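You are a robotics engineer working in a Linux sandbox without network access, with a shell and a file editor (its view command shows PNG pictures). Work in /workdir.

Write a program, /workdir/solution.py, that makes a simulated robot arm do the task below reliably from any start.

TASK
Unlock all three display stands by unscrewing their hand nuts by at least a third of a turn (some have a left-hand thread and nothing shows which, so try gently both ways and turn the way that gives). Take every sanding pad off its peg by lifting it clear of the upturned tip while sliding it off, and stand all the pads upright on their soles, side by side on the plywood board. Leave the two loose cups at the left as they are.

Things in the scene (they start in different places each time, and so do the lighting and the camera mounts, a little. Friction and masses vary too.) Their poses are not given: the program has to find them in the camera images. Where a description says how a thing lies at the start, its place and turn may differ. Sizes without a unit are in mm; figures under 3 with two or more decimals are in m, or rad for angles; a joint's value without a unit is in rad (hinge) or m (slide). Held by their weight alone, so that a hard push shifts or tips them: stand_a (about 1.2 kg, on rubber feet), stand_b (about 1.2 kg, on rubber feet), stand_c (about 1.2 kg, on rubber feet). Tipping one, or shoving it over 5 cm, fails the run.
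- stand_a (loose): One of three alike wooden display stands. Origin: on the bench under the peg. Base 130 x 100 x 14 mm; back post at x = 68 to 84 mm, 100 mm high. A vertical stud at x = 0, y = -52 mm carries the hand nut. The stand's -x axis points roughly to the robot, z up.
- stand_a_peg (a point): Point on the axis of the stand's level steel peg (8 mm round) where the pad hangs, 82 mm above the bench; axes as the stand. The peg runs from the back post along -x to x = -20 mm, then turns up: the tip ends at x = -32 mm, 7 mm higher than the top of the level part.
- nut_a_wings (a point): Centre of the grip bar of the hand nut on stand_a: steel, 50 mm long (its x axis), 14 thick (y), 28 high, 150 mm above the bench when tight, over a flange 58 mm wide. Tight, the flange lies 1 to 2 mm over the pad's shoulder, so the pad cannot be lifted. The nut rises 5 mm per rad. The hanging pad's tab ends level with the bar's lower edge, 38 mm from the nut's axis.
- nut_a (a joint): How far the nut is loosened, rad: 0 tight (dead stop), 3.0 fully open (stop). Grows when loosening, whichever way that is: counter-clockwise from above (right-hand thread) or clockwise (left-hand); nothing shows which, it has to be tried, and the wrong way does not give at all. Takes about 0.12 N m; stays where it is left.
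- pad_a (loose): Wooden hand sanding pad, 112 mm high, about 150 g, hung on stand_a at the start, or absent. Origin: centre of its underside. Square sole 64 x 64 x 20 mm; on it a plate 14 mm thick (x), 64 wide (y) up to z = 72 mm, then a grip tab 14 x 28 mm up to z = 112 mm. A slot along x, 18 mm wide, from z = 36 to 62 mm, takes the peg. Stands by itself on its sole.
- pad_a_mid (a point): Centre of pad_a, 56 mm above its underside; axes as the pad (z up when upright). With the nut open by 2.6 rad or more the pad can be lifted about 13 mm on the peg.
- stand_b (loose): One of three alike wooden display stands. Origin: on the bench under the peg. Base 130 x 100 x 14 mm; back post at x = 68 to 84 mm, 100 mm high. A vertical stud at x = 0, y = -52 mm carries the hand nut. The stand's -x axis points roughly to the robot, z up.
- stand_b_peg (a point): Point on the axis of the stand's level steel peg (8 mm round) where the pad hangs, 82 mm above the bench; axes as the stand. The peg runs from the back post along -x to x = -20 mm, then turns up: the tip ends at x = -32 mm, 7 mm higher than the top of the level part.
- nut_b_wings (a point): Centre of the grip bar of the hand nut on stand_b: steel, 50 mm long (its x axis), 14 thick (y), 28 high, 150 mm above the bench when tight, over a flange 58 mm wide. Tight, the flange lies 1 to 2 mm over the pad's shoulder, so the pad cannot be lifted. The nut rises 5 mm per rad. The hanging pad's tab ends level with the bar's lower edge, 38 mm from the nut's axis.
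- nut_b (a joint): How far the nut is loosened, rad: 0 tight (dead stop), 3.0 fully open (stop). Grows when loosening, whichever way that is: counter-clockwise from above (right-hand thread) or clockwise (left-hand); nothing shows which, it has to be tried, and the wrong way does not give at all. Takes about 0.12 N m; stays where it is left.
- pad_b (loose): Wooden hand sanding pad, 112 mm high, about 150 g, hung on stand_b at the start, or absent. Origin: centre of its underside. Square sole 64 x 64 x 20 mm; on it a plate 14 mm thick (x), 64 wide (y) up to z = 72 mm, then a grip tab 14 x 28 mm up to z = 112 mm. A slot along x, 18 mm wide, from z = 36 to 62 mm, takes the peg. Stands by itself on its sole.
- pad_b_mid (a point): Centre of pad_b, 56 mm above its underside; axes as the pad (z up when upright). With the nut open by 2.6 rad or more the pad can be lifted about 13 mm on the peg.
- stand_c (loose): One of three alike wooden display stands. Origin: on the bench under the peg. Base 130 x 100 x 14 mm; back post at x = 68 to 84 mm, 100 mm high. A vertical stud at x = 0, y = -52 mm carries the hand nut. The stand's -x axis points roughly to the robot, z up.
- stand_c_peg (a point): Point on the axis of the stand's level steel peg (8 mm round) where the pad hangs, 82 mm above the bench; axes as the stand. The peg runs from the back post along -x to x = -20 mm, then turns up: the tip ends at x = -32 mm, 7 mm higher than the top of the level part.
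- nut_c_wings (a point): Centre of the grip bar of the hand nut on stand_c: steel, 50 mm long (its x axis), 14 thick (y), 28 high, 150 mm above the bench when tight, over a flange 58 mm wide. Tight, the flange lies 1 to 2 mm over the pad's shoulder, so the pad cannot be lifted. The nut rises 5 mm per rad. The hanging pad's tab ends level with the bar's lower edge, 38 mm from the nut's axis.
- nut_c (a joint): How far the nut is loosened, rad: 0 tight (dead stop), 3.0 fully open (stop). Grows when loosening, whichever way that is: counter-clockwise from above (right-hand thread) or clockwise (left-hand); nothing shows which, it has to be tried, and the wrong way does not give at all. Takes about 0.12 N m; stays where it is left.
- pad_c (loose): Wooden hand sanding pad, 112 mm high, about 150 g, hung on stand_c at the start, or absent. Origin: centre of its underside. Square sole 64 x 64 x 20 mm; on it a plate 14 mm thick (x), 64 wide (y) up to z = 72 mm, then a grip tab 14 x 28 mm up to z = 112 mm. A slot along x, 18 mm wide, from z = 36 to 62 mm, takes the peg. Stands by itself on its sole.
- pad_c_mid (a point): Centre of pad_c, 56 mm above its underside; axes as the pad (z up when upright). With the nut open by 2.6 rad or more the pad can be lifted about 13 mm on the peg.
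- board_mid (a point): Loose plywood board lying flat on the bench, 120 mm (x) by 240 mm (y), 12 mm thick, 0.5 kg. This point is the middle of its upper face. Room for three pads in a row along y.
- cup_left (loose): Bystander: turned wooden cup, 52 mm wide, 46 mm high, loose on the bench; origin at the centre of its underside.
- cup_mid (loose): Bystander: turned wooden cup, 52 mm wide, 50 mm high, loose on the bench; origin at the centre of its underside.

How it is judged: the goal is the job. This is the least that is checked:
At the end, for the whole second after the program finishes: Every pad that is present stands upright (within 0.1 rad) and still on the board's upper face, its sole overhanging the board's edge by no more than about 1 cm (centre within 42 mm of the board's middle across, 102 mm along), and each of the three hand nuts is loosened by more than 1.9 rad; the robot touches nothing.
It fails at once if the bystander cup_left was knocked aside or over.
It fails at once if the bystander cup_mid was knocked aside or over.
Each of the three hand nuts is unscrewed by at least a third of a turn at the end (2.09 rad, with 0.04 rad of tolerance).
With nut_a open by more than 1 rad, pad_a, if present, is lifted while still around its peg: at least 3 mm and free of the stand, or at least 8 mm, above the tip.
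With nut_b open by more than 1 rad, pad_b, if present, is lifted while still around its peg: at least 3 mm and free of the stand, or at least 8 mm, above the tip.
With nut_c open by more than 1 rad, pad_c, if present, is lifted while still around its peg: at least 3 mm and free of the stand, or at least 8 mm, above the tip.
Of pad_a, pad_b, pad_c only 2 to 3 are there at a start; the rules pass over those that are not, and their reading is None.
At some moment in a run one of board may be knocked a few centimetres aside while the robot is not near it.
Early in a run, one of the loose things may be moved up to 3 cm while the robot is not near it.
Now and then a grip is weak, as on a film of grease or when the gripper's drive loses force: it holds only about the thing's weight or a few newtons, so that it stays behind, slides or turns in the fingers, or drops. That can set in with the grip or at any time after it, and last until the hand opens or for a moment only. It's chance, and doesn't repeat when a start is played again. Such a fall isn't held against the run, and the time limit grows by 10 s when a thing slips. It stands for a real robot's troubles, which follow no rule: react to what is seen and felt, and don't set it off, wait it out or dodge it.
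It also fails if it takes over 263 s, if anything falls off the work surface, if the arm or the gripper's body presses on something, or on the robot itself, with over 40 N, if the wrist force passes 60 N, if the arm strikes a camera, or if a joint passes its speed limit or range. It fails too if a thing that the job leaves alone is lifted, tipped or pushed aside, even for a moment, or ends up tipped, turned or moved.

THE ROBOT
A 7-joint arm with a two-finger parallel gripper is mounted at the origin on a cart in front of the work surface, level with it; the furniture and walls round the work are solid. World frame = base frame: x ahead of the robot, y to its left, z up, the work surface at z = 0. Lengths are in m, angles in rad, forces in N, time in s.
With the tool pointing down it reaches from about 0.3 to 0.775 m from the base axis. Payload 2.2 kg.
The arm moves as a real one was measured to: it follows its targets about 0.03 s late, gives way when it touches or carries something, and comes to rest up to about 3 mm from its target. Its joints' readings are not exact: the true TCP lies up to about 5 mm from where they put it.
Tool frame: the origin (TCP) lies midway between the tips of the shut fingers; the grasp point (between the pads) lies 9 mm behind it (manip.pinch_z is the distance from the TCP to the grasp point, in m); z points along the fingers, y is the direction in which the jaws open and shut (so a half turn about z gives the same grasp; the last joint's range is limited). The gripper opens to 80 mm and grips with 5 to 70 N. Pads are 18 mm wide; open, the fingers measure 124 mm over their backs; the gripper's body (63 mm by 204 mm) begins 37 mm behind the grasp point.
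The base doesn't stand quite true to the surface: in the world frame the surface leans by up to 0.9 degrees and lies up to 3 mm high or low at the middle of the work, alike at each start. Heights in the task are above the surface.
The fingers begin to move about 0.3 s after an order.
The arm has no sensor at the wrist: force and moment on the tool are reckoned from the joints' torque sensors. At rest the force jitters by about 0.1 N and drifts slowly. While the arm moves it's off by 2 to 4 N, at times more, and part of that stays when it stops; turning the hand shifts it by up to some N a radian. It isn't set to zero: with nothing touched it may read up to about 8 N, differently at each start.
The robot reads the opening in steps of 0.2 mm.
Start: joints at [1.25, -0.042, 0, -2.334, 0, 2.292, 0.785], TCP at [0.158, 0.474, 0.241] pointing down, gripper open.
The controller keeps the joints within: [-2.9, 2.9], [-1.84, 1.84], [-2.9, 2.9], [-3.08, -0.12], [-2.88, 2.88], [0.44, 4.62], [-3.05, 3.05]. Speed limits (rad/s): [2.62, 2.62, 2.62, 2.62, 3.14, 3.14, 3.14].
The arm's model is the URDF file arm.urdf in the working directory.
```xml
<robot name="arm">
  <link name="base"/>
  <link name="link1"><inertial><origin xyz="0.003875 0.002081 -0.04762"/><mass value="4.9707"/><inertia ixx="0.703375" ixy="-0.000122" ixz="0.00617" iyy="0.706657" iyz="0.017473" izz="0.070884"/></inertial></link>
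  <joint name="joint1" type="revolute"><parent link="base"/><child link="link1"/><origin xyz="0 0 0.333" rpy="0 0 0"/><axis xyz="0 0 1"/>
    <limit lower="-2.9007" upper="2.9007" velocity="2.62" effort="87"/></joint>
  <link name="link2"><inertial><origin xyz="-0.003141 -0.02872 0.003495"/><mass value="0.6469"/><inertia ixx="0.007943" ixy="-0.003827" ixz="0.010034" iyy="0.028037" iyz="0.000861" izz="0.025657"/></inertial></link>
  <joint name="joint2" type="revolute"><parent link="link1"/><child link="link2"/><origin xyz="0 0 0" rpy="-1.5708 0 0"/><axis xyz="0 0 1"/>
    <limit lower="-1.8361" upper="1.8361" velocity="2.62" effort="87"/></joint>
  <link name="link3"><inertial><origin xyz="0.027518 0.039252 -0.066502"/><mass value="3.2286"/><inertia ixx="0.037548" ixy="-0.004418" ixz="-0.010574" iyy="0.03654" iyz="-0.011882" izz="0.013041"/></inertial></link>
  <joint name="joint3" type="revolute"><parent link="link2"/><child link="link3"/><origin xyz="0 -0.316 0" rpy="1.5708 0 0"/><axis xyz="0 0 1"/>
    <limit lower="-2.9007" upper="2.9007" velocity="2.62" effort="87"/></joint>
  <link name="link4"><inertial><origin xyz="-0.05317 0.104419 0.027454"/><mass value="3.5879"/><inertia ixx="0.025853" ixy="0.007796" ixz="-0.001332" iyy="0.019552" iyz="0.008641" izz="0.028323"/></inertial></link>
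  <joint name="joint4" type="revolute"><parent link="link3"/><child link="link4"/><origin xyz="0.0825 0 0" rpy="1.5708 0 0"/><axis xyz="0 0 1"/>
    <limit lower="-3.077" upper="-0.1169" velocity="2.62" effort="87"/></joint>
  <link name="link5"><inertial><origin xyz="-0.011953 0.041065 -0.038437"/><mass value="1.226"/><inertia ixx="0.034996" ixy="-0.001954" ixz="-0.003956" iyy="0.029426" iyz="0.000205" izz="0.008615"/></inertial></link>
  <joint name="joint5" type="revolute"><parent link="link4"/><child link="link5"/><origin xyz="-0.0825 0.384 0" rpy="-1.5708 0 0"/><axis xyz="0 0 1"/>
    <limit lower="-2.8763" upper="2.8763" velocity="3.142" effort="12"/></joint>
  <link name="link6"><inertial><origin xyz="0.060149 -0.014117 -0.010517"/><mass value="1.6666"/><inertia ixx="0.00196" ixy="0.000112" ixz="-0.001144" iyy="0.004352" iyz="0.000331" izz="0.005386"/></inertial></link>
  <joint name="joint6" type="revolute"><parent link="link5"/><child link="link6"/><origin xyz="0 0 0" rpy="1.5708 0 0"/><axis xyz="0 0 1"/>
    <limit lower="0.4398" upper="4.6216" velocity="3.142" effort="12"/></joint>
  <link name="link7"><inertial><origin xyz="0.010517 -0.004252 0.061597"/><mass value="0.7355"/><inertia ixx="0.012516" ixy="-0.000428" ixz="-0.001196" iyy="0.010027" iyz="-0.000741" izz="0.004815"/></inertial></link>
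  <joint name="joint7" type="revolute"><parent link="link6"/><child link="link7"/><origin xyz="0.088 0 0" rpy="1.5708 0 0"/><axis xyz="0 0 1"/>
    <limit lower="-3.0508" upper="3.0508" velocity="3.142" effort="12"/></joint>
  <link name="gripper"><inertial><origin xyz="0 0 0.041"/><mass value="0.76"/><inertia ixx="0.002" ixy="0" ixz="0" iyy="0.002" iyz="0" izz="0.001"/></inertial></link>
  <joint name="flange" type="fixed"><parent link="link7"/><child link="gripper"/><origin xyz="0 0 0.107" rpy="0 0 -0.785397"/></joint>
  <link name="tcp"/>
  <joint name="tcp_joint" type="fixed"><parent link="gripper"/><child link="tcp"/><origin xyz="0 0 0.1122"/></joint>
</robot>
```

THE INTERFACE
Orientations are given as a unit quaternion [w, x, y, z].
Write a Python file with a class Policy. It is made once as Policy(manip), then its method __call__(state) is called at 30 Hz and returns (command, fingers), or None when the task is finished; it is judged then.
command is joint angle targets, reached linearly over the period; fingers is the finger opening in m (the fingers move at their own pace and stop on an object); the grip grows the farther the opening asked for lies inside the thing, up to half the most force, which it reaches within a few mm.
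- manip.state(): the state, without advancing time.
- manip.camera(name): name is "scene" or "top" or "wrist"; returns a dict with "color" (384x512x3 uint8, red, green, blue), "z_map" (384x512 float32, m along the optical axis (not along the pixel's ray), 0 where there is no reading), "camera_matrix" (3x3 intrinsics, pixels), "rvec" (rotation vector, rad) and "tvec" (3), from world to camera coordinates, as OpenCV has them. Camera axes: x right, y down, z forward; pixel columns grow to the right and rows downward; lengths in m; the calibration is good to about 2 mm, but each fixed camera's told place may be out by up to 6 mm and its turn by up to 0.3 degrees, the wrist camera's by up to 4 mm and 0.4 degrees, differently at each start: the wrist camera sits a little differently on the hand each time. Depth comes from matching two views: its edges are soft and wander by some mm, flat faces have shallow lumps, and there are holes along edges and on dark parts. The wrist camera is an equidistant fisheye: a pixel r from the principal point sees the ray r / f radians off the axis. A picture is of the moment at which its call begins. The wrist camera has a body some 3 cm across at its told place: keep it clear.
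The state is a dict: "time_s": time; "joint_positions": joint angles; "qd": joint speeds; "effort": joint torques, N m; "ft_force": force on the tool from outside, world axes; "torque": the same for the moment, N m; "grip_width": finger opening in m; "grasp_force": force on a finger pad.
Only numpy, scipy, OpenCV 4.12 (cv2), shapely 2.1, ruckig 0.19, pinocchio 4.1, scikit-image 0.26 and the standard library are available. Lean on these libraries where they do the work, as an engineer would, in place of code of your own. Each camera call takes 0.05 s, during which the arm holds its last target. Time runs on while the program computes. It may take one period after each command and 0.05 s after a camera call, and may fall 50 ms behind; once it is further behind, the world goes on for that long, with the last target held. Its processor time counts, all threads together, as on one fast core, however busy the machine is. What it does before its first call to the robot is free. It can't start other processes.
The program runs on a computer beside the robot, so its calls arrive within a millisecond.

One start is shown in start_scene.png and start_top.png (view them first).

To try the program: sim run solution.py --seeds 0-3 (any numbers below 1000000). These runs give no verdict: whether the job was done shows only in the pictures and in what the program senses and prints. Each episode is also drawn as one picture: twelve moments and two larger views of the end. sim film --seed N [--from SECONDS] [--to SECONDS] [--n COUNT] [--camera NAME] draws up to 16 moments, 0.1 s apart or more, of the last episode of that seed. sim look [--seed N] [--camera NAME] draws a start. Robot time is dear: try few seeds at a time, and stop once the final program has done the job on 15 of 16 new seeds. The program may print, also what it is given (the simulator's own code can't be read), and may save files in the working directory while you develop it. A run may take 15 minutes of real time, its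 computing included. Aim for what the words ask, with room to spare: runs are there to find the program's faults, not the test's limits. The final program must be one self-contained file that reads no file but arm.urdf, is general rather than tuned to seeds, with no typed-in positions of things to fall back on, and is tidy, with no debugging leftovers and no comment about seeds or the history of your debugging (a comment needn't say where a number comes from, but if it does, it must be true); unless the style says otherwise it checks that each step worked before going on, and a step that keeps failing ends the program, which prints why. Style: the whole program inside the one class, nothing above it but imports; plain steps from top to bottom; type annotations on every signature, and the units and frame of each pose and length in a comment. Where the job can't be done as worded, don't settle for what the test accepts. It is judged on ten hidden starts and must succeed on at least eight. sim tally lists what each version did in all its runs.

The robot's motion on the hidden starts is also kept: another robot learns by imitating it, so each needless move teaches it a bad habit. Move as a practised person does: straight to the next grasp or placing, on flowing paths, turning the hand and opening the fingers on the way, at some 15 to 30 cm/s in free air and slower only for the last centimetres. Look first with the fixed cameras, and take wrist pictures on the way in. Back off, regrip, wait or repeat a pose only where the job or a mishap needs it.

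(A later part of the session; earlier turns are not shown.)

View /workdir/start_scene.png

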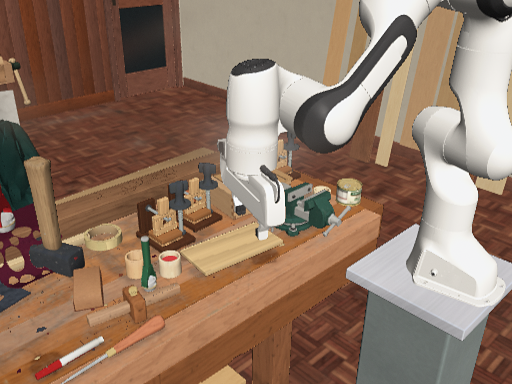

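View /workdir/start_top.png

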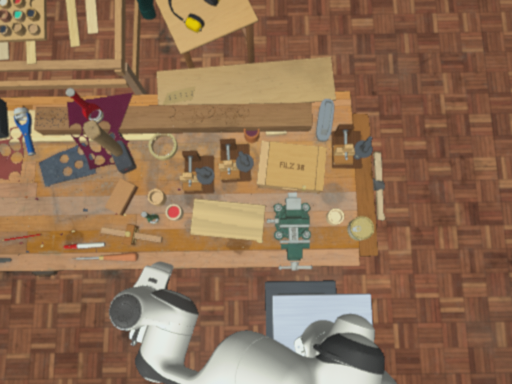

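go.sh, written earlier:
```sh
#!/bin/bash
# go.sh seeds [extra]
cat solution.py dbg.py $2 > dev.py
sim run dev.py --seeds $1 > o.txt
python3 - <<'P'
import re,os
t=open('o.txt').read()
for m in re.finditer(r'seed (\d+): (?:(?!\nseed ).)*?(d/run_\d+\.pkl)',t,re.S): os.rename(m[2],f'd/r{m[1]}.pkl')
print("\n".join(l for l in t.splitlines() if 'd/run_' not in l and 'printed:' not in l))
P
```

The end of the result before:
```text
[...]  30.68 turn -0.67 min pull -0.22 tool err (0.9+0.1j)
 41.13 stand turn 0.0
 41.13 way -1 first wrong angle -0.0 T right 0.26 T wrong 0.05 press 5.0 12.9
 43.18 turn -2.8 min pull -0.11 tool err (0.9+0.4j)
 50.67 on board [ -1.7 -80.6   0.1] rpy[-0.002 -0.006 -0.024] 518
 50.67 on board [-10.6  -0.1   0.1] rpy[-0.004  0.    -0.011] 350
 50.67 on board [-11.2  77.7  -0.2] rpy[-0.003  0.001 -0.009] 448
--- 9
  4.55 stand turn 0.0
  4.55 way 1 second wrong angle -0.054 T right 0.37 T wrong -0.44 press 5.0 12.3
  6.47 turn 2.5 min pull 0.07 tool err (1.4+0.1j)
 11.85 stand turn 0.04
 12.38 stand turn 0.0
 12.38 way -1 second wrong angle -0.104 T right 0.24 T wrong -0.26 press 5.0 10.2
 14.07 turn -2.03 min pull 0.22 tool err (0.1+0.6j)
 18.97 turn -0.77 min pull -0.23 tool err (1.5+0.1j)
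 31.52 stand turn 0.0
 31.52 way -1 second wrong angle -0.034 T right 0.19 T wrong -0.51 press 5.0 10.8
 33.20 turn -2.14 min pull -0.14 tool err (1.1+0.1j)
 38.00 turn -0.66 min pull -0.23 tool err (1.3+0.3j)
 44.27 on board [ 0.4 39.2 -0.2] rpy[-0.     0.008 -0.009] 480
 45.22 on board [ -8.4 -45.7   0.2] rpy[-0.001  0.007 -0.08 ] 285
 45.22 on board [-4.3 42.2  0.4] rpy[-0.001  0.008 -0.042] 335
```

```bash
cd /workdir; python3 lg.py 6 3.1 5 1|cut -c1-125; python3 lg.py 9 3.1 4.6 1|cut -c1-125; python3 lg.py 9 | tail -14; python3 lg.py 6 | sed -n '/^ 33/,/^ 44/p'; python3 v.py 9 39 50
```

View /workdir/a.png

```text
3.11 [557. 242. 143.] yaw1.274 -0.002 e [-0.1 -0.5 -1.5] F [0.2 2.7 0. ] Tz+0.30 e7+0.19 w42.1 g0 unscrew/grasp/follow
3.14 [557. 242. 143.] yaw1.274 -0.002 e [-0.1 -0.4 -1.4] F [0.5 2.6 0.5] Tz+0.29 e7+0.17 w42.1 g0 unscrew/grasp/follow
3.17 [557. 242. 143.] yaw1.274 -0.002 e [-0.  -0.4 -1.3] F [0.3 2.7 0.6] Tz+0.30 e7+0.20 w42.1 g0 unscrew/grasp
3.21 [557. 242. 143.] yaw1.274 -0.002 e [-0.  -0.4 -1.2] F [0.3 2.6 0.8] Tz+0.33 e7+0.18 w40.8 g0 unscrew/grasp
3.24 [557. 242. 143.] yaw1.274 -0.002 e [-0.  -0.4 -1.1] F [0.3 2.8 0.7] Tz+0.35 e7+0.22 w38.6 g0 unscrew/grasp
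3.27 [557. 242. 143.] yaw1.274 -0.002 e [-0.  -0.4 -1.1] F [0.3 2.8 0.4] Tz+0.33 e7+0.22 w35.9 g0 unscrew/grasp
3.31 [557. 242. 143.] yaw1.274 -0.002 e [ 0.  -0.4 -1.1] F [0.7 2.7 0.5] Tz+0.33 e7+0.22 w32.7 g0 unscrew/grasp
3.34 [557. 242. 143.] yaw1.274 -0.002 e [-0.  -0.4 -1.1] F [0.5 2.9 0.4] Tz+0.33 e7+0.19 w29.5 g0 unscrew/grasp
3.38 [557. 242. 143.] yaw1.274 -0.002 e [-0.  -0.4 -1.2] F [0.3 2.4 0.6] Tz+0.33 e7+0.21 w26.3 g0 unscrew/grasp
3.41 [557. 242. 143.] yaw1.274 -0.002 e [-0.  -0.4 -1.1] F [0.4 2.7 0.5] Tz+0.33 e7+0.19 w22.9 g0 unscrew/grasp
3.44 [557. 242. 143.] yaw1.274 -0.002 e [-0.  -0.4 -1.1] F [0.4 2.6 0.5] Tz+0.33 e7+0.19 w19.7 g0 unscrew/grasp
3.48 [557. 242. 143.] yaw1.274 -0.002 e [ 0.  -0.4 -1.1] F [0.5 2.5 0.9] Tz+0.34 e7+0.21 w16.2 g0 unscrew/grasp
3.51 [557. 242. 143.] yaw1.274 -0.002 e [ 0.2 -0.4 -1.1] F [ 4.   2.8 -2. ] Tz+0.40 e7+0.23 w13.8 g35 unscrew/grasp
3.54 [557. 242. 143.] yaw1.274 -0.003 e [ 0.3 -0.6 -1.1] F [0.7 3.4 0.1] Tz+0.31 e7+0.18 w13.8 g35 unscrew/grasp
3.58 [557. 242. 143.] yaw1.274 -0.002 e [ 0.2 -0.5 -1.1] F [ 1.5  2.6 -0.1] Tz+0.32 e7+0.21 w13.8 g35 unscrew/grasp
3.61 [557. 242. 143.] yaw1.274 -0.002 e [ 0.2 -0.4 -1.1] F [ 1.7  1.8 -0.8] Tz+0.29 e7+0.18 w13.8 g35 unscrew/grasp
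3.64 [557. 242. 143.] yaw1.274 -0.002 e [ 0.2 -0.5 -1. ] F [ 1.4  2.6 -0.9] Tz+0.30 e7+0.19 w13.8 g35 unscrew/find_way/find_w
3.67 [557. 242. 143.] yaw1.274 -0.002 e [ 0.2 -0.5 -0.8] F [ 1.4  2.6 -1. ] Tz+0.29 e7+0.18 w13.8 g35 unscrew/find_way/find_w
3.71 [557. 242. 142.] yaw1.274 -0.002 e [ 0.2 -0.5 -0.1] F [ 1.4  2.4 -0.4] Tz+0.29 e7+0.17 w13.8 g35 unscrew/find_way/find_w
3.74 [557. 242. 141.] yaw1.274 -0.002 e [ 0.2 -0.5  0.7] F [1.2 2.3 1.2] Tz+0.28 e7+0.20 w13.8 g35 unscrew/find_way/find_way/
3.77 [557. 242. 140.] yaw1.274 -0.002 e [ 0.2 -0.5  1.6] F [0.7 2.1 2.8] Tz+0.27 e7+0.13 w13.8 g35 unscrew/find_way/find_way/
3.81 [557. 242. 140.] yaw1.274 -0.002 e [ 0.2 -0.5  2.4] F [0.2 1.7 4.6] Tz+0.28 e7+0.16 w13.8 g35 unscrew/find_way/find_way/
3.84 [557. 242. 139.] yaw1.274 -0.002 e [ 0.2 -0.5  3. ] F [-0.1  1.6  5.6] Tz+0.28 e7+0.18 w13.8 g35 unscrew/find_way/find_w
3.92 [557. 242. 138.] yaw1.274 -0.002 e [ 0.2 -0.5  3.4] F [-0.3  1.7  6.2] Tz+0.27 e7+0.19 w13.8 g35 unscrew/find_way/find_w
3.96 [557. 242. 138.] yaw1.272 -0.000 e [ 0.2 -0.5  3.6] F [-0.3  1.7  6.6] Tz+0.28 e7+0.37 w13.8 g35 unscrew/find_way/find_w
3.99 [557. 242. 138.] yaw1.268 +0.003 e [ 0.2 -0.5  3.7] F [-0.8  2.1  6.7] Tz+0.29 e7+0.52 w13.8 g35 unscrew/find_way/find_w
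4.03 [557. 242. 138.] yaw1.260 +0.006 e [ 0.2 -0.5  3.7] F [-0.8  2.3  6.9] Tz+0.44 e7+0.61 w13.8 g35 unscrew/find_way/find_w
4.06 [557. 242. 138.] yaw1.250 +0.008 e [ 0.2 -0.5  3.7] F [-0.5  2.3  7.3] Tz+0.56 e7+0.64 w13.8 g35 unscrew/find_way/find_w
4.09 [557. 242. 138.] yaw1.240 +0.010 e [ 0.2 -0.5  3.7] F [-0.4  2.1  6.9] Tz+0.69 e7+0.76 w13.8 g35 unscrew/find_way/find_w
4.17 [557. 242. 138.] yaw1.240 +0.004 e [ 0.2 -0.4  3.6] F [-0.3  1.5  7.1] Tz+0.78 e7+0.72 w13.8 g35 unscrew/find_way/find_w
4.21 [557. 242. 138.] yaw1.242 +0.002 e [ 0.2 -0.4  3.6] F [-0.3  1.5  7.3] Tz+0.77 e7+0.63 w13.8 g35 unscrew/find_way/find_w
4.24 [557. 242. 138.] yaw1.247 -0.000 e [ 0.2 -0.4  3.6] F [-0.1  1.4  7.2] Tz+0.73 e7+0.55 w13.8 g35 unscrew/find_way/find_w
4.28 [557. 242. 138.] yaw1.255 -0.003 e [ 0.2 -0.4  3.7] F [-0.7  1.4  7.4] Tz+0.56 e7+0.42 w13.8 g35 unscrew/find_way/find_w
4.31 [557. 242. 138.] yaw1.264 -0.005 e [ 0.2 -0.4  3.6] F [-0.9  1.3  7.7] Tz+0.42 e7+0.30 w13.8 g35 unscrew/find_way/find_w
4.34 [557. 242. 138.] yaw1.274 -0.007 e [ 0.2 -0.4  3.6] F [-1.   1.3  8.1] Tz+0.27 e7+0.18 w13.8 g35 unscrew/find_way/find_w
4.38 [557. 242. 138.] yaw1.284 -0.009 e [ 0.2 -0.4  3.6] F [-1.3  1.3  8.3] Tz+0.14 e7+0.06 w13.8 g35 unscrew/find_way/find_w
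4.41 [557. 242. 138.] yaw1.294 -0.010 e [ 0.2 -0.4  3.6] F [-1.5  1.1  9.1] Tz+0.07 e7-0.03 w13.8 g35 unscrew/find_way/find_w
4.44 [557. 242. 138.] yaw1.304 -0.011 e [ 0.2 -0.4  3.7] F [-2.2  0.6 10.1] Tz-0.02 e7-0.13 w13.8 g35 unscrew/find_way/find_w
4.47 [557. 242. 138.] yaw1.314 -0.010 e [ 0.2 -0.4  3.7] F [-2.6  0.1  9.5] Tz-0.09 e7-0.16 w13.8 g35 unscrew/find_way/find_w
4.56 [557. 242. 138.] yaw1.314 -0.003 e [ 0.3 -0.4  3.8] F [-2.7  0.3  9.4] Tz-0.03 e7+0.02 w13.8 g35 unscrew/find_way/find_w
4.59 [557. 242. 138.] yaw1.312 -0.001 e [ 0.3 -0.4  3.8] F [-2.7  0.2  9.5] Tz-0.05 e7+0.12 w13.8 g35 unscrew/find_way/find_w
4.62 [557. 242. 138.] yaw1.308 +0.002 e [ 0.3 -0.4  3.8] F [-2.7  0.4  9.4] Tz+0.01 e7+0.20 w13.8 g35 unscrew/find_way/find_w
4.66 [557. 242. 138.] yaw1.300 +0.004 e [ 0.3 -0.4  3.8] F [-3.   0.3  9.3] Tz+0.10 e7+0.27 w13.8 g35 unscrew/find_way/find_w
4.69 [557. 242. 138.] yaw1.290 +0.007 e [ 0.3 -0.4  3.8] F [-2.8  0.5  8.5] Tz+0.20 e7+0.38 w13.8 g35 unscrew/find_way/find_w
4.72 [557. 242. 138.] yaw1.280 +0.008 e [ 0.3 -0.5  3.8] F [-2.5  0.9  6.9] Tz+0.20 e7+0.33 w13.8 g35 unscrew/find_way/find_w
4.76 [557. 242. 138.] yaw1.270 +0.007 e [ 0.2 -0.5  3.7] F [-2.5  1.   7. ] Tz+0.07 e7+0.15 w13.8 g35 unscrew/find_way/find_w
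4.79 [557. 242. 138.] yaw1.260 +0.007 e [ 0.2 -0.5  3.7] F [-2.   1.2  6.4] Tz+0.09 e7+0.12 w13.8 g35 unscrew/find_way/find_w
4.83 [557. 242. 138.] yaw1.250 +0.008 e [ 0.2 -0.5  3.7] F [-2.1  2.   6.2] Tz+0.28 e7+0.33 w13.8 g35 unscrew/find_way/find_w
4.86 [557. 242. 138.] yaw1.240 +0.009 e [ 0.2 -0.5  3.6] F [-1.9  1.9  6.1] Tz+0.47 e7+0.54 w13.8 g35 unscrew/find_way/find_w
4.89 [557. 242. 138.] yaw1.230 +0.011 e [ 0.2 -0.5  3.6] F [-1.9  2.2  5.9] Tz+0.56 e7+0.66 w13.8 g35 unscrew/find_way/find_w
4.92 [557. 242. 138.] yaw1.220 +0.013 e [ 0.2 -0.5  3.6] F [-2.4  2.2  6.3] Tz+0.65 e7+0.78 w13.8 g35 unscrew/find_way/find_w
4.96 [557. 242. 138.] yaw1.210 +0.013 e [ 0.1 -0.3  3.6] F [-3.2  2.2  6.9] Tz+0.56 e7+0.68 w13.8 g35 unscrew/find_way/find_w
3.12 [546. 241. 143.] yaw1.402 -0.003 e [-0.  -0.4 -1.2] F [-0.3  1.  -1. ] Tz-0.11 e7-0.24 w40.8 g0 unscrew/grasp
3.15 [546. 241. 143.] yaw1.402 -0.003 e [ 0.  -0.4 -1.1] F [-0.4  1.3 -1.2] Tz-0.11 e7-0.25 w38.6 g0 unscrew/grasp
3.18 [546. 241. 143.] yaw1.402 -0.003 e [ 0.  -0.4 -1.1] F [-0.5  1.1 -1.4] Tz-0.11 e7-0.23 w35.9 g0 unscrew/grasp
3.22 [546. 241. 143.] yaw1.402 -0.003 e [ 0.  -0.4 -1.1] F [-0.3  1.3 -1.2] Tz-0.11 e7-0.27 w32.7 g0 unscrew/grasp
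3.25 [546. 241. 143.] yaw1.402 -0.003 e [ 0.  -0.4 -1.1] F [-0.4  1.3 -1.3] Tz-0.12 e7-0.24 w29.5 g0 unscrew/grasp
3.28 [546. 241. 143.] yaw1.402 -0.003 e [ 0.  -0.4 -1.1] F [-0.3  1.2 -1.5] Tz-0.11 e7-0.24 w26.3 g0 unscrew/grasp
3.32 [546. 241. 143.] yaw1.402 -0.003 e [ 0.  -0.4 -1.1] F [-0.4  1.3 -1.4] Tz-0.12 e7-0.26 w22.9 g0 unscrew/grasp
3.35 [546. 241. 143.] yaw1.402 -0.003 e [ 0.  -0.4 -1.1] F [-0.3  1.1 -1.5] Tz-0.11 e7-0.25 w19.7 g0 unscrew/grasp
3.38 [546. 241. 143.] yaw1.402 -0.003 e [ 0.  -0.4 -1.1] F [-0.3  1.1 -1.5] Tz-0.10 e7-0.24 w16.2 g0 unscrew/grasp
3.42 [546. 241. 143.] yaw1.402 -0.003 e [ 0.3 -0.4 -1. ] F [ 3.4  1.7 -5. ] Tz-0.13 e7-0.26 w13.8 g35 unscrew/grasp
3.45 [546. 241. 143.] yaw1.402 -0.003 e [ 0.4 -0.6 -1.1] F [ 0.2  1.6 -0.7] Tz-0.20 e7-0.25 w13.8 g35 unscrew/grasp
3.48 [546. 241. 143.] yaw1.402 -0.003 e [ 0.3 -0.5 -1.1] F [ 0.5  1.1 -1.9] Tz-0.18 e7-0.25 w13.8 g35 unscrew/grasp
3.52 [546. 241. 143.] yaw1.402 -0.003 e [ 0.3 -0.5 -1. ] F [ 0.8  1.  -2.4] Tz-0.18 e7-0.25 w13.8 g35 unscrew/grasp
3.55 [546. 241. 143.] yaw1.402 -0.003 e [ 0.3 -0.5 -1. ] F [ 1.   1.  -2.5] Tz-0.18 e7-0.22 w13.8 g35 unscrew/find_way/find_w
3.58 [546. 241. 143.] yaw1.402 -0.003 e [ 0.3 -0.5 -0.8] F [ 0.9  1.2 -2.1] Tz-0.18 e7-0.26 w13.8 g35 unscrew/find_way/find_w
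3.62 [546. 241. 143.] yaw1.402 -0.003 e [ 0.3 -0.5 -0.1] F [ 0.9  1.1 -2. ] Tz-0.19 e7-0.24 w13.8 g35 unscrew/find_way/find_w
3.65 [546. 241. 142.] yaw1.402 -0.003 e [ 0.3 -0.5  0.8] F [ 0.7  1.2 -0.4] Tz-0.18 e7-0.22 w13.8 g35 unscrew/find_way/find_w
3.68 [546. 241. 141.] yaw1.402 -0.003 e [ 0.3 -0.5  1.7] F [0.4 1.  1. ] Tz-0.19 e7-0.25 w13.8 g35 unscrew/find_way/find_way/
3.72 [546. 241. 140.] yaw1.402 -0.003 e [ 0.3 -0.5  2.4] F [-0.1  0.7  2.7] Tz-0.18 e7-0.24 w13.8 g35 unscrew/find_way/find_w
3.75 [546. 241. 139.] yaw1.402 -0.003 e [ 0.3 -0.5  3. ] F [-0.4  0.5  4.1] Tz-0.18 e7-0.23 w13.8 g35 unscrew/find_way/find_w
3.83 [546. 241. 139.] yaw1.402 -0.003 e [ 0.3 -0.5  3.5] F [-0.4  0.3  4.6] Tz-0.17 e7-0.23 w13.8 g35 unscrew/find_way/find_w
3.87 [546. 241. 139.] yaw1.400 -0.001 e [ 0.3 -0.5  3.6] F [-0.7  0.2  5.1] Tz-0.17 e7-0.07 w13.8 g35 unscrew/find_way/find_w
3.90 [546. 241. 138.] yaw1.395 +0.002 e [ 0.3 -0.5  3.7] F [-0.7  0.4  4.9] Tz-0.11 e7+0.11 w13.8 g35 unscrew/find_way/find_w
3.93 [546. 241. 138.] yaw1.388 +0.005 e [ 0.3 -0.5  3.7] F [-0.8  0.7  5.1] Tz-0.01 e7+0.19 w13.8 g35 unscrew/find_way/find_w
3.97 [546. 241. 138.] yaw1.378 +0.007 e [ 0.3 -0.5  3.7] F [-0.7  0.8  5.1] Tz+0.05 e7+0.15 w13.8 g35 unscrew/find_way/find_w
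4.00 [546. 241. 138.] yaw1.368 +0.008 e [ 0.4 -0.5  3.7] F [-0.7  1.6  5.1] Tz+0.14 e7+0.21 w13.8 g35 unscrew/find_way/find_w
4.03 [546. 241. 138.] yaw1.358 +0.009 e [ 0.4 -0.5  3.7] F [-0.8  2.1  5.3] Tz+0.23 e7+0.32 w13.8 g35 unscrew/find_way/find_w
4.07 [546. 241. 138.] yaw1.348 +0.011 e [ 0.4 -0.5  3.6] F [-0.2  2.6  4.9] Tz+0.33 e7+0.43 w13.8 g35 unscrew/find_way/find_w
4.15 [546. 241. 138.] yaw1.348 +0.005 e [ 0.3 -0.3  3.6] F [-0.8  1.4  5.1] Tz+0.32 e7+0.38 w13.8 g35 unscrew/find_way/find_w
4.18 [546. 241. 138.] yaw1.350 +0.004 e [ 0.3 -0.3  3.6] F [-1.   1.3  5. ] Tz+0.31 e7+0.24 w13.8 g35 unscrew/find_way/find_w
4.22 [546. 241. 138.] yaw1.355 -0.000 e [ 0.3 -0.3  3.6] F [-1.1  1.4  5.3] Tz+0.27 e7+0.06 w13.8 g35 unscrew/find_way/find_w
4.25 [546. 241. 138.] yaw1.362 -0.003 e [ 0.3 -0.3  3.6] F [-1.   1.2  5.4] Tz+0.18 e7+0.01 w13.8 g35 unscrew/find_way/find_w
4.28 [546. 241. 138.] yaw1.372 -0.005 e [ 0.3 -0.3  3.6] F [-1.5  1.5  5.9] Tz+0.03 e7-0.08 w13.8 g35 unscrew/find_way/find_w
4.32 [546. 241. 138.] yaw1.382 -0.006 e [ 0.3 -0.3  3.6] F [-1.7  1.4  6.8] Tz-0.11 e7-0.15 w13.8 g35 unscrew/find_way/find_w
4.35 [546. 241. 138.] yaw1.392 -0.008 e [ 0.3 -0.3  3.6] F [-1.8  1.2  7.5] Tz-0.25 e7-0.33 w13.8 g35 unscrew/find_way/find_w
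4.38 [546. 241. 138.] yaw1.402 -0.010 e [ 0.3 -0.3  3.6] F [-2.5  1.3  8.2] Tz-0.40 e7-0.47 w13.8 g35 unscrew/find_way/find_w
4.42 [546. 241. 138.] yaw1.412 -0.011 e [ 0.3 -0.3  3.6] F [-3.4  1.8  8.7] Tz-0.48 e7-0.57 w13.8 g35 unscrew/find_way/find_w
4.45 [546. 241. 138.] yaw1.422 -0.010 e [ 0.3 -0.2  3.7] F [-3.8  0.6  8.8] Tz-0.43 e7-0.51 w13.8 g35 unscrew/find_way/find_w
4.48 [546. 241. 138.] yaw1.432 -0.010 e [ 0.3 -0.2  3.8] F [-4.4  0.7  8.7] Tz-0.45 e7-0.52 w13.8 g35 unscrew/find_way/find_w
4.52 [546. 241. 138.] yaw1.442 -0.010 e [ 0.3 -0.2  3.8] F [-4.5  0.3  9.3] Tz-0.42 e7-0.49 w13.8 g35 unscrew/find_way/find_w
4.55 [546. 241. 138.] yaw1.452 -0.010 e [ 0.3 -0.2  3.8] F [-4.   0.   9.9] Tz-0.37 e7-0.44 w13.8 g35 unscrew/find_way/find_w
 33.63 opening 2.14 seen 2.06 nut [544.3922 376.2431 174.155 ]
 35.88 nut [542.8848 378.1194 174.526 ] 1.532
 35.88 opening 2.14 seen 2.14 nut [542.8848 378.1194 174.526 ]
 38.00 turn -0.66 min pull -0.23 tool err (1.3+0.3j)
 38.43 opening 2.8 seen 2.73 nut [543.2999 378.0459 177.4922]
 39.52 stand [540.9 430.   -0.5] rpy[ 0.    -0.     0.047] pad [ 2.9 -1.5 24.7] rpy[ 0. -0.  0.]
 40.93 board wrist [347.1 315.1  11.1] rpy[ 0.     0.    -0.073]
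 41.47 held change [-0.  -0.9 -0.2] rpy[-0.  0. -0.] world [544.1 427.2  37.3] rpy[-0.001 -0.001  0.047] 427
 41.72 board wrist [345.7 316.7  10.9] rpy[ 0.     0.    -0.083]
 43.25 board wrist [349.1 314.9  10. ] rpy[ 0.     0.    -0.077]
 43.25 held change [-0.   0.1 -0. ] rpy[ 0.003  0.    -0.   ] world [351.1 355.9  43.4] rpy[-0.001  0.001 -0.079] 427
 44.27 on board [ 0.4 39.2 -0.2] rpy[-0.     0.008 -0.009] 480
 45.22 on board [ -8.4 -45.7   0.2] rpy[-0.001  0.007 -0.08 ] 285
 45.22 on board [-4.3 42.2  0.4] rpy[-0.001  0.008 -0.042] 335
 33.09 turn -2.8 min pull -0.14 tool err (2+0.6j)
 33.52 opening 2.8 seen 2.84 nut [568.1231 373.9146 177.7901]
 35.01 stand [563.3 425.7  -0.2] rpy[ 0.    -0.     0.093] pad [ 3.6 -0.2 24.3] rpy[ 0. -0.  0.]
 36.42 board wrist [398.  338.9  11.6] rpy[ 0.   -0.    0.09]
 36.96 held change [  1.3   0.4 -14.1] rpy[ 0.02   0.001 -0.   ] world [568.6 426.   24.1] rpy[ 0.02  -0.001  0.093] 406
 38.44 stand [563.2 425.7  -0.2] rpy[ 0.    -0.     0.095] pad [ 3.2 -0.7 24.2] rpy[ 0. -0.  0.]
 39.86 board wrist [398.4 339.4  11.5] rpy[ 0.    -0.     0.093]
 40.39 held change [  1.2   0.6 -14.1] rpy[0.015 0.007 0.001] world [568.1 425.7  24. ] rpy[0.015 0.005 0.095] 418
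 41.88 stand [563.2 425.7  -0.2] rpy[ 0.    -0.     0.095] pad [ 2.9 -0.8 24.2] rpy[ 0. -0.  0.]
 43.29 board wrist [396.9 339.3  11.5] rpy[ 0.    -0.     0.083]
 43.83 held change [-0.  -0.7 -0.2] rpy[-0.  0. -0.] world [566.4 424.   37.2] rpy[-0.001 -0.001  0.093] 440
 44.08 board wrist [398.4 339.4  11.6] rpy[ 0.    -0.     0.093]
```

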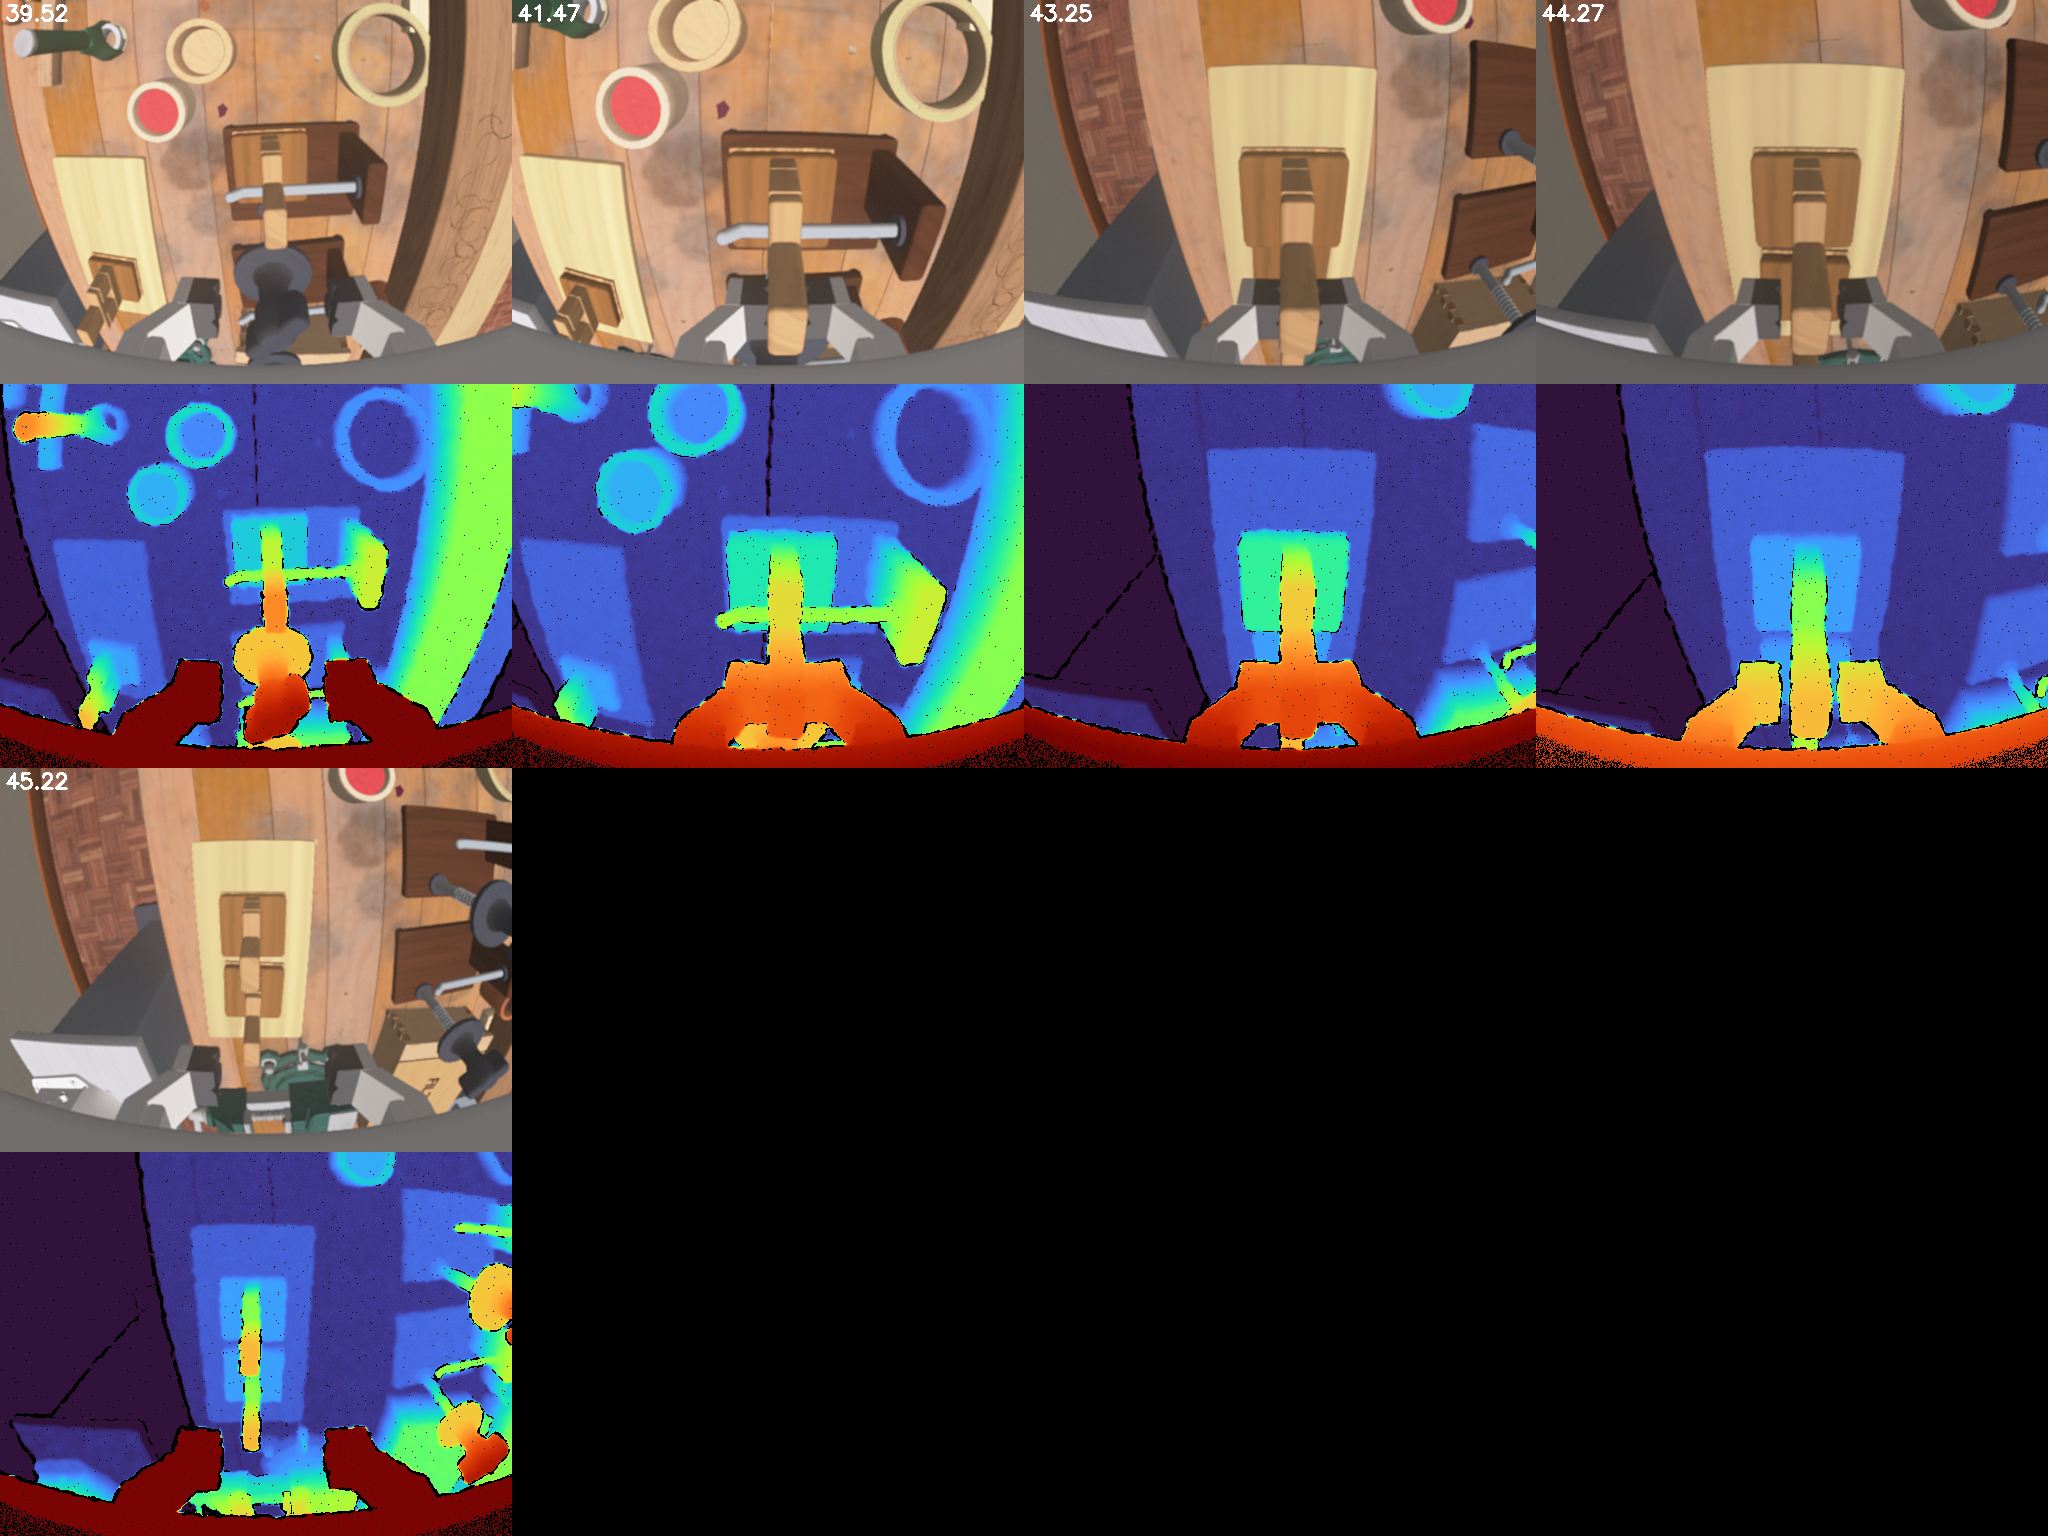

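```bash
cd /workdir; cat > b.py <<'E'
from u import *
import sys
for r in sys.argv[1:]:
  log,pics,txt=pickle.load(open(f'd/r{r}.pkl','rb'))
  for n,l in enumerate(txt):
    if 'likeness' in l or 'stand turn' in l:
        t=float(l.split()[0]);k=[i for i,x in enumerate(pics) if abs(x[1]['time_s']-t)<.006][0]
        L=[x[0] for x in log if pics[k-1][1]['time_s']<=x[0]['time_s']<=t+.005]
        z=np.array([fk(s['joint_positions'])[2,3]*1000 for s in L]);Fz=np.array([s['ft_force'][2] for s in L]);w=np.sign(L[0]['joint_positions'][6]-L[-1]['joint_positions'][6])
        nx=[x for x in txt[n+1:n+4] if 'cpu' not in x];ok=' way' in nx[0] and float(nx[1].split('pull')[1].split()[0])>-1
        base=[x[0]['torque'][2] for x in log if x[0]['time_s']<t and x[0]['grip_width']>.02][-6:]
        print('RIGHT' if ok else 'wrong',r,l,f"dz {z[-1]-z[0]:.2f} {z[-1]-z[3]:.2f} dFz {Fz[-2:].mean()-Fz[2:4].mean():.1f} Tend {-w*(np.mean([s['torque'][2] for s in L[-3:]])-np.mean(base)):.2f}")
E
python3 b.py 3 4 5 6 7 8 9 | sort
```

```text
RIGHT 3   5.65 likeness 0.31 dz 0.17 0.16 dFz -0.6 Tend -0.00
RIGHT 3  16.35 likeness 0.05 dz 0.30 0.34 dFz 4.8 Tend 0.00
RIGHT 3  30.32 likeness 0.04 dz 0.29 0.33 dFz 3.7 Tend 0.00
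RIGHT 4   5.53 stand turn 0.0 dz 0.27 0.29 dFz 4.3 Tend 0.16
RIGHT 4  16.75 stand turn 0.0 dz 0.17 0.18 dFz 4.0 Tend 0.22
RIGHT 4  29.67 stand turn 0.0 dz 0.19 0.21 dFz 2.8 Tend 0.12
RIGHT 5   4.33 stand turn 0.0 dz 0.25 0.27 dFz 3.9 Tend 0.08
RIGHT 5  11.66 stand turn 0.0 dz 0.19 0.21 dFz 4.1 Tend 0.14
RIGHT 5  27.71 stand turn 0.0 dz 0.30 0.36 dFz 3.5 Tend 0.11
RIGHT 6   8.62 stand turn 0.0 dz 0.35 0.37 dFz 4.2 Tend 0.22
RIGHT 6  15.72 stand turn 0.0 dz 0.22 0.24 dFz 3.7 Tend 0.22
RIGHT 6  31.04 stand turn 0.0 dz 0.25 0.30 dFz 3.9 Tend 0.29
RIGHT 7   4.02 stand turn 0.0 dz 0.28 0.31 dFz 2.8 Tend 0.15
RIGHT 7  11.20 stand turn 0.0 dz 0.24 0.26 dFz 3.4 Tend 0.12
RIGHT 7  26.48 stand turn 0.0 dz 0.32 0.37 dFz 3.3 Tend 0.16
RIGHT 8   5.70 stand turn 0.0 dz 0.24 0.23 dFz 1.1 Tend 0.19
RIGHT 8  24.13 stand turn 0.0 dz 0.22 0.25 dFz 4.4 Tend 0.26
RIGHT 8  41.13 stand turn 0.0 dz 0.29 0.35 dFz 4.6 Tend 0.17
RIGHT 9   4.55 stand turn 0.0 dz 0.21 0.22 dFz 4.4 Tend 0.30
RIGHT 9  12.38 stand turn 0.0 dz 0.28 0.29 dFz 4.7 Tend 0.17
RIGHT 9  31.52 stand turn 0.0 dz 0.23 0.23 dFz 4.6 Tend 0.17
wrong 3   5.12 likeness 0.75 dz -0.11 -0.06 dFz 1.1 Tend 0.00
wrong 3  12.62 likeness 0.38 dz -0.09 -0.06 dFz -0.6 Tend -0.00
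wrong 3  26.58 likeness 0.12 dz -0.13 -0.09 dFz -0.1 Tend -0.00
wrong 5  11.12 stand turn 0.06 dz -0.09 -0.01 dFz -1.4 Tend 0.08
wrong 6   4.96 stand turn -0.02 dz -0.13 -0.15 dFz -2.8 Tend 0.26
wrong 6  15.19 stand turn 0.06 dz -0.08 -0.04 dFz -0.5 Tend 0.23
wrong 8   5.17 stand turn -0.08 dz -0.07 -0.02 dFz 0.9 Tend 0.21
wrong 9  11.85 stand turn 0.04 dz -0.10 -0.05 dFz -1.6 Tend 0.25
```

```bash
cd /workdir; python3 - <<'E'
from ed import *
import re
fn('_find_way','''
    def _find_way(self, first: int) -> Generator[Any, None, int]:
        """Tries the gripped nut gently both ways; returns the one that gives, still turning.

        Unless first names a way, the one that leaves the wrist more range is tried first.
        """
        # Bearing down steadies the stand, but it can still skid at little more than the nut's
        # own moment. The sure sign of a nut that gives is that it lifts the hand.
        with suppress(self.Mishap):
            yield from self._shift([0, 0, -0.005], speed=0.06, blend=0.0006, push=14.0)
        first = first or (1 if self.joints[6] > 0 else -1)
        for way, angle, moment in ((first, 0.1, 0.38), (-first, 0.13, 0.6), (first, 0.13, 0.6)):
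            end = self.goal[3] + way * angle  # rad, hand yaw
            self._start_stroke(self.goal + [0, 0, 0, way * (angle + 0.04), 0, 0], spin=0.3)
            levels = []  # m, world z of the TCP
            while way * (end - self._setpoint()[3]) > 0:
                yield self._tick()
                levels.append(self._tool().translation[2])
                if -way * (self.state["torque"][2] - self.free_torque) > moment:
                    break
            else:
                if np.mean(levels[-2:]) - np.mean(levels[2:5]) > 0.00008:
                    return way
            yield from self._stop(0)
        raise self.Mishap("the nut gives neither way")
''')
rep("self._find_way(stand, -way)","self._find_way(-way)")
s=open('solution.py').read();i=s.index('    def _stand_turn');j=s.index('    def _see_hanging_pad');open('solution.py','w').write(s[:i]+s[j:])
rep('''    def _look(self, name: str, with_hand: bool = False) -> SimpleNamespace:
        """Takes a picture; returns its points near the bench and their shades of grey.''','''    def _cloud(self, name: str, with_hand: bool = False) -> np.ndarray:
        """Takes a picture and returns its points within the arm's reach.''')
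rep('''        shades = cv2.cvtColor(picture["color"], cv2.COLOR_RGB2GRAY)[valid]
        return SimpleNamespace(points=points[keep], shades=shades[keep].astype(float))

    def _cloud(self, name: str) -> np.ndarray:
        return self._look(name).points''','''        return points[keep]''')
rep('self._look("wrist", with_hand=True).points)','self._cloud("wrist", with_hand=True))')
rep("def _find_way(s,t,f)","def _find_way(s,f)",'dbg.py');rep("_find_way(t,f)","_find_way(f)",'dbg.py')
rep("s.say('way',r,","z=[s._solve and (pin.framesForwardKinematics(s.model,s.data,l[0]['joint_positions']),s.data.oMf[s.tcp_frame].translation[2])[1] for l in L[-11:]];s.say('way',r,'dz',round((z[-1]-z[0])*1000,2),",'dbg.py')
E
cat > drop.py <<'E'

_B2=Policy
class Policy(_B2):
    k=0;cnt=0;done=set();op=0
    def inject(s,r):
        n=len(s.placed)
        if 'carry' in s.where() and n not in s.done:
            if not s.k: s.k=int(np.random.default_rng().integers(1,42 if s.goal[1]<0 or s._setpoint()[1]<0 else 10))
            s.cnt+=1
            if s.cnt>=s.k: s.done.add(n);s.op=4;s.k=s.cnt=0;print('DROP',round(s.state['time_s'],1))
        if s.op: s.op-=1;return r[0],.03
        return r
E
./go.sh 11-13 drop.py; python3 su.py 11 12 13 | grep -v 'min pull'
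```

```text
seed 11: ran (71.93 s, 1.51 s of it while the program computed)
  peaks (forces smoothed over 0.04 s; joint_speed as a share of its limit): {'wrist_N': 12.4, 'joint_speed': 0.72}
    DROP 17.0
    Trying again at 17.7 s: the pad slipped out of the fingers.
    DROP 42.2
    Trying again at 42.9 s: the pad slipped out of the fingers.
    DROP 61.2
    Trying again at 61.9 s: the pad slipped out of the fingers.
    Done: three nuts open, 3 pads upright on the board.
seed 12: ran (18.6 s, 0.78 s of it while the program computed)
  peaks (forces smoothed over 0.04 s; joint_speed as a share of its limit): {'wrist_N': 11.31, 'joint_speed': 0.64}
    DROP 14.5
    Trying again at 15.2 s: the pad slipped out of the fingers.
    Giving up: a fallen pad lies where the hand cannot grip it.
seed 13: ran (20.97 s, 0.58 s of it while the program computed)
  peaks (forces smoothed over 0.04 s; joint_speed as a share of its limit): {'wrist_N': 9.9, 'joint_speed': 0.64}
    DROP 17.0
    Trying again at 17.7 s: the pad slipped out of the fingers.
    Giving up: a fallen pad lies where the hand cannot grip it.
seed 11 drawn, picture: /workdir/pics/film_38_11.png
seed 12 drawn, picture: /workdir/pics/film_38_12.png
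seed 13 drawn, picture: /workdir/pics/film_38_13.png
3 run
--- 11
  5.79 way 1 dz 0.41 second wrong angle -0.104 T right 0.25 T wrong -0.34 press 5.0 11.2
 19.09 fallen [536.9 -84.4  -1.4] rpy[ 0.003 -0.006 -0.151]
 19.09 grasp [ 0.5363 -0.0846  0.0908  2.9906  0.0055 -0.0031]
 19.09 cpu 0.664 deliver/pick_up/move/follow
 31.10 way -1 dz 0.37 second wrong angle -0.034 T right 0.26 T wrong -0.46 press 5.0 10.9
 44.32 fallen [459.  302.7  -1.3] rpy[-0.002 -0.003 -0.06 ]
 44.32 grasp [0.4587 0.3029 0.0909 3.0815 0.0028 0.0017]
 44.32 cpu 0.62 deliver/pick_up/move/follow
 54.29 way -1 dz 0.34 first wrong angle -0.0 T right 0.21 T wrong 0.07 press 5.0 10.2
 63.67 fallen [439.7 424.7  -1.3] rpy[0.001 0.007 3.096]
 63.67 grasp [0.4391 0.4248 0.0909 3.0962 0.0072 0.0014]
 63.67 cpu 0.531 deliver/pick_up/move/follow
 70.58 on board [  2.  -74.8  -0.3] rpy[ 0.014 -0.006  0.018] 451
 70.58 on board [-0.   1.6  0.3] rpy[ 0.001 -0.003 -0.007] 505
 70.58 on board [ 0.1 77.3  0.5] rpy[-0.005  0.005 -3.139] 483
--- 12
  5.59 way -1 dz 0.42 second wrong angle -0.034 T right 0.23 T wrong -0.39 press 5.0 12.6
 16.59 fallen [381.3 181.1  30.9] rpy[1.57  0.01  1.979]
 16.59 cpu 0.694 
 16.59 on board [ -40.6 -158.6   19.5] rpy[1.57  0.01  1.957] 164
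--- 13
  5.63 way 1 dz 0.31 second wrong angle -0.104 T right 0.32 T wrong -0.29 press 5.0 11.0
 19.03 fallen [475.7 -51.   33.8] rpy[ 3.112  1.386 -3.09 ]
 19.03 cpu 0.759 
 19.03 on board [ 167.8 -343.    26.2] rpy[ 3.112  1.386 -2.96 ] 390
```

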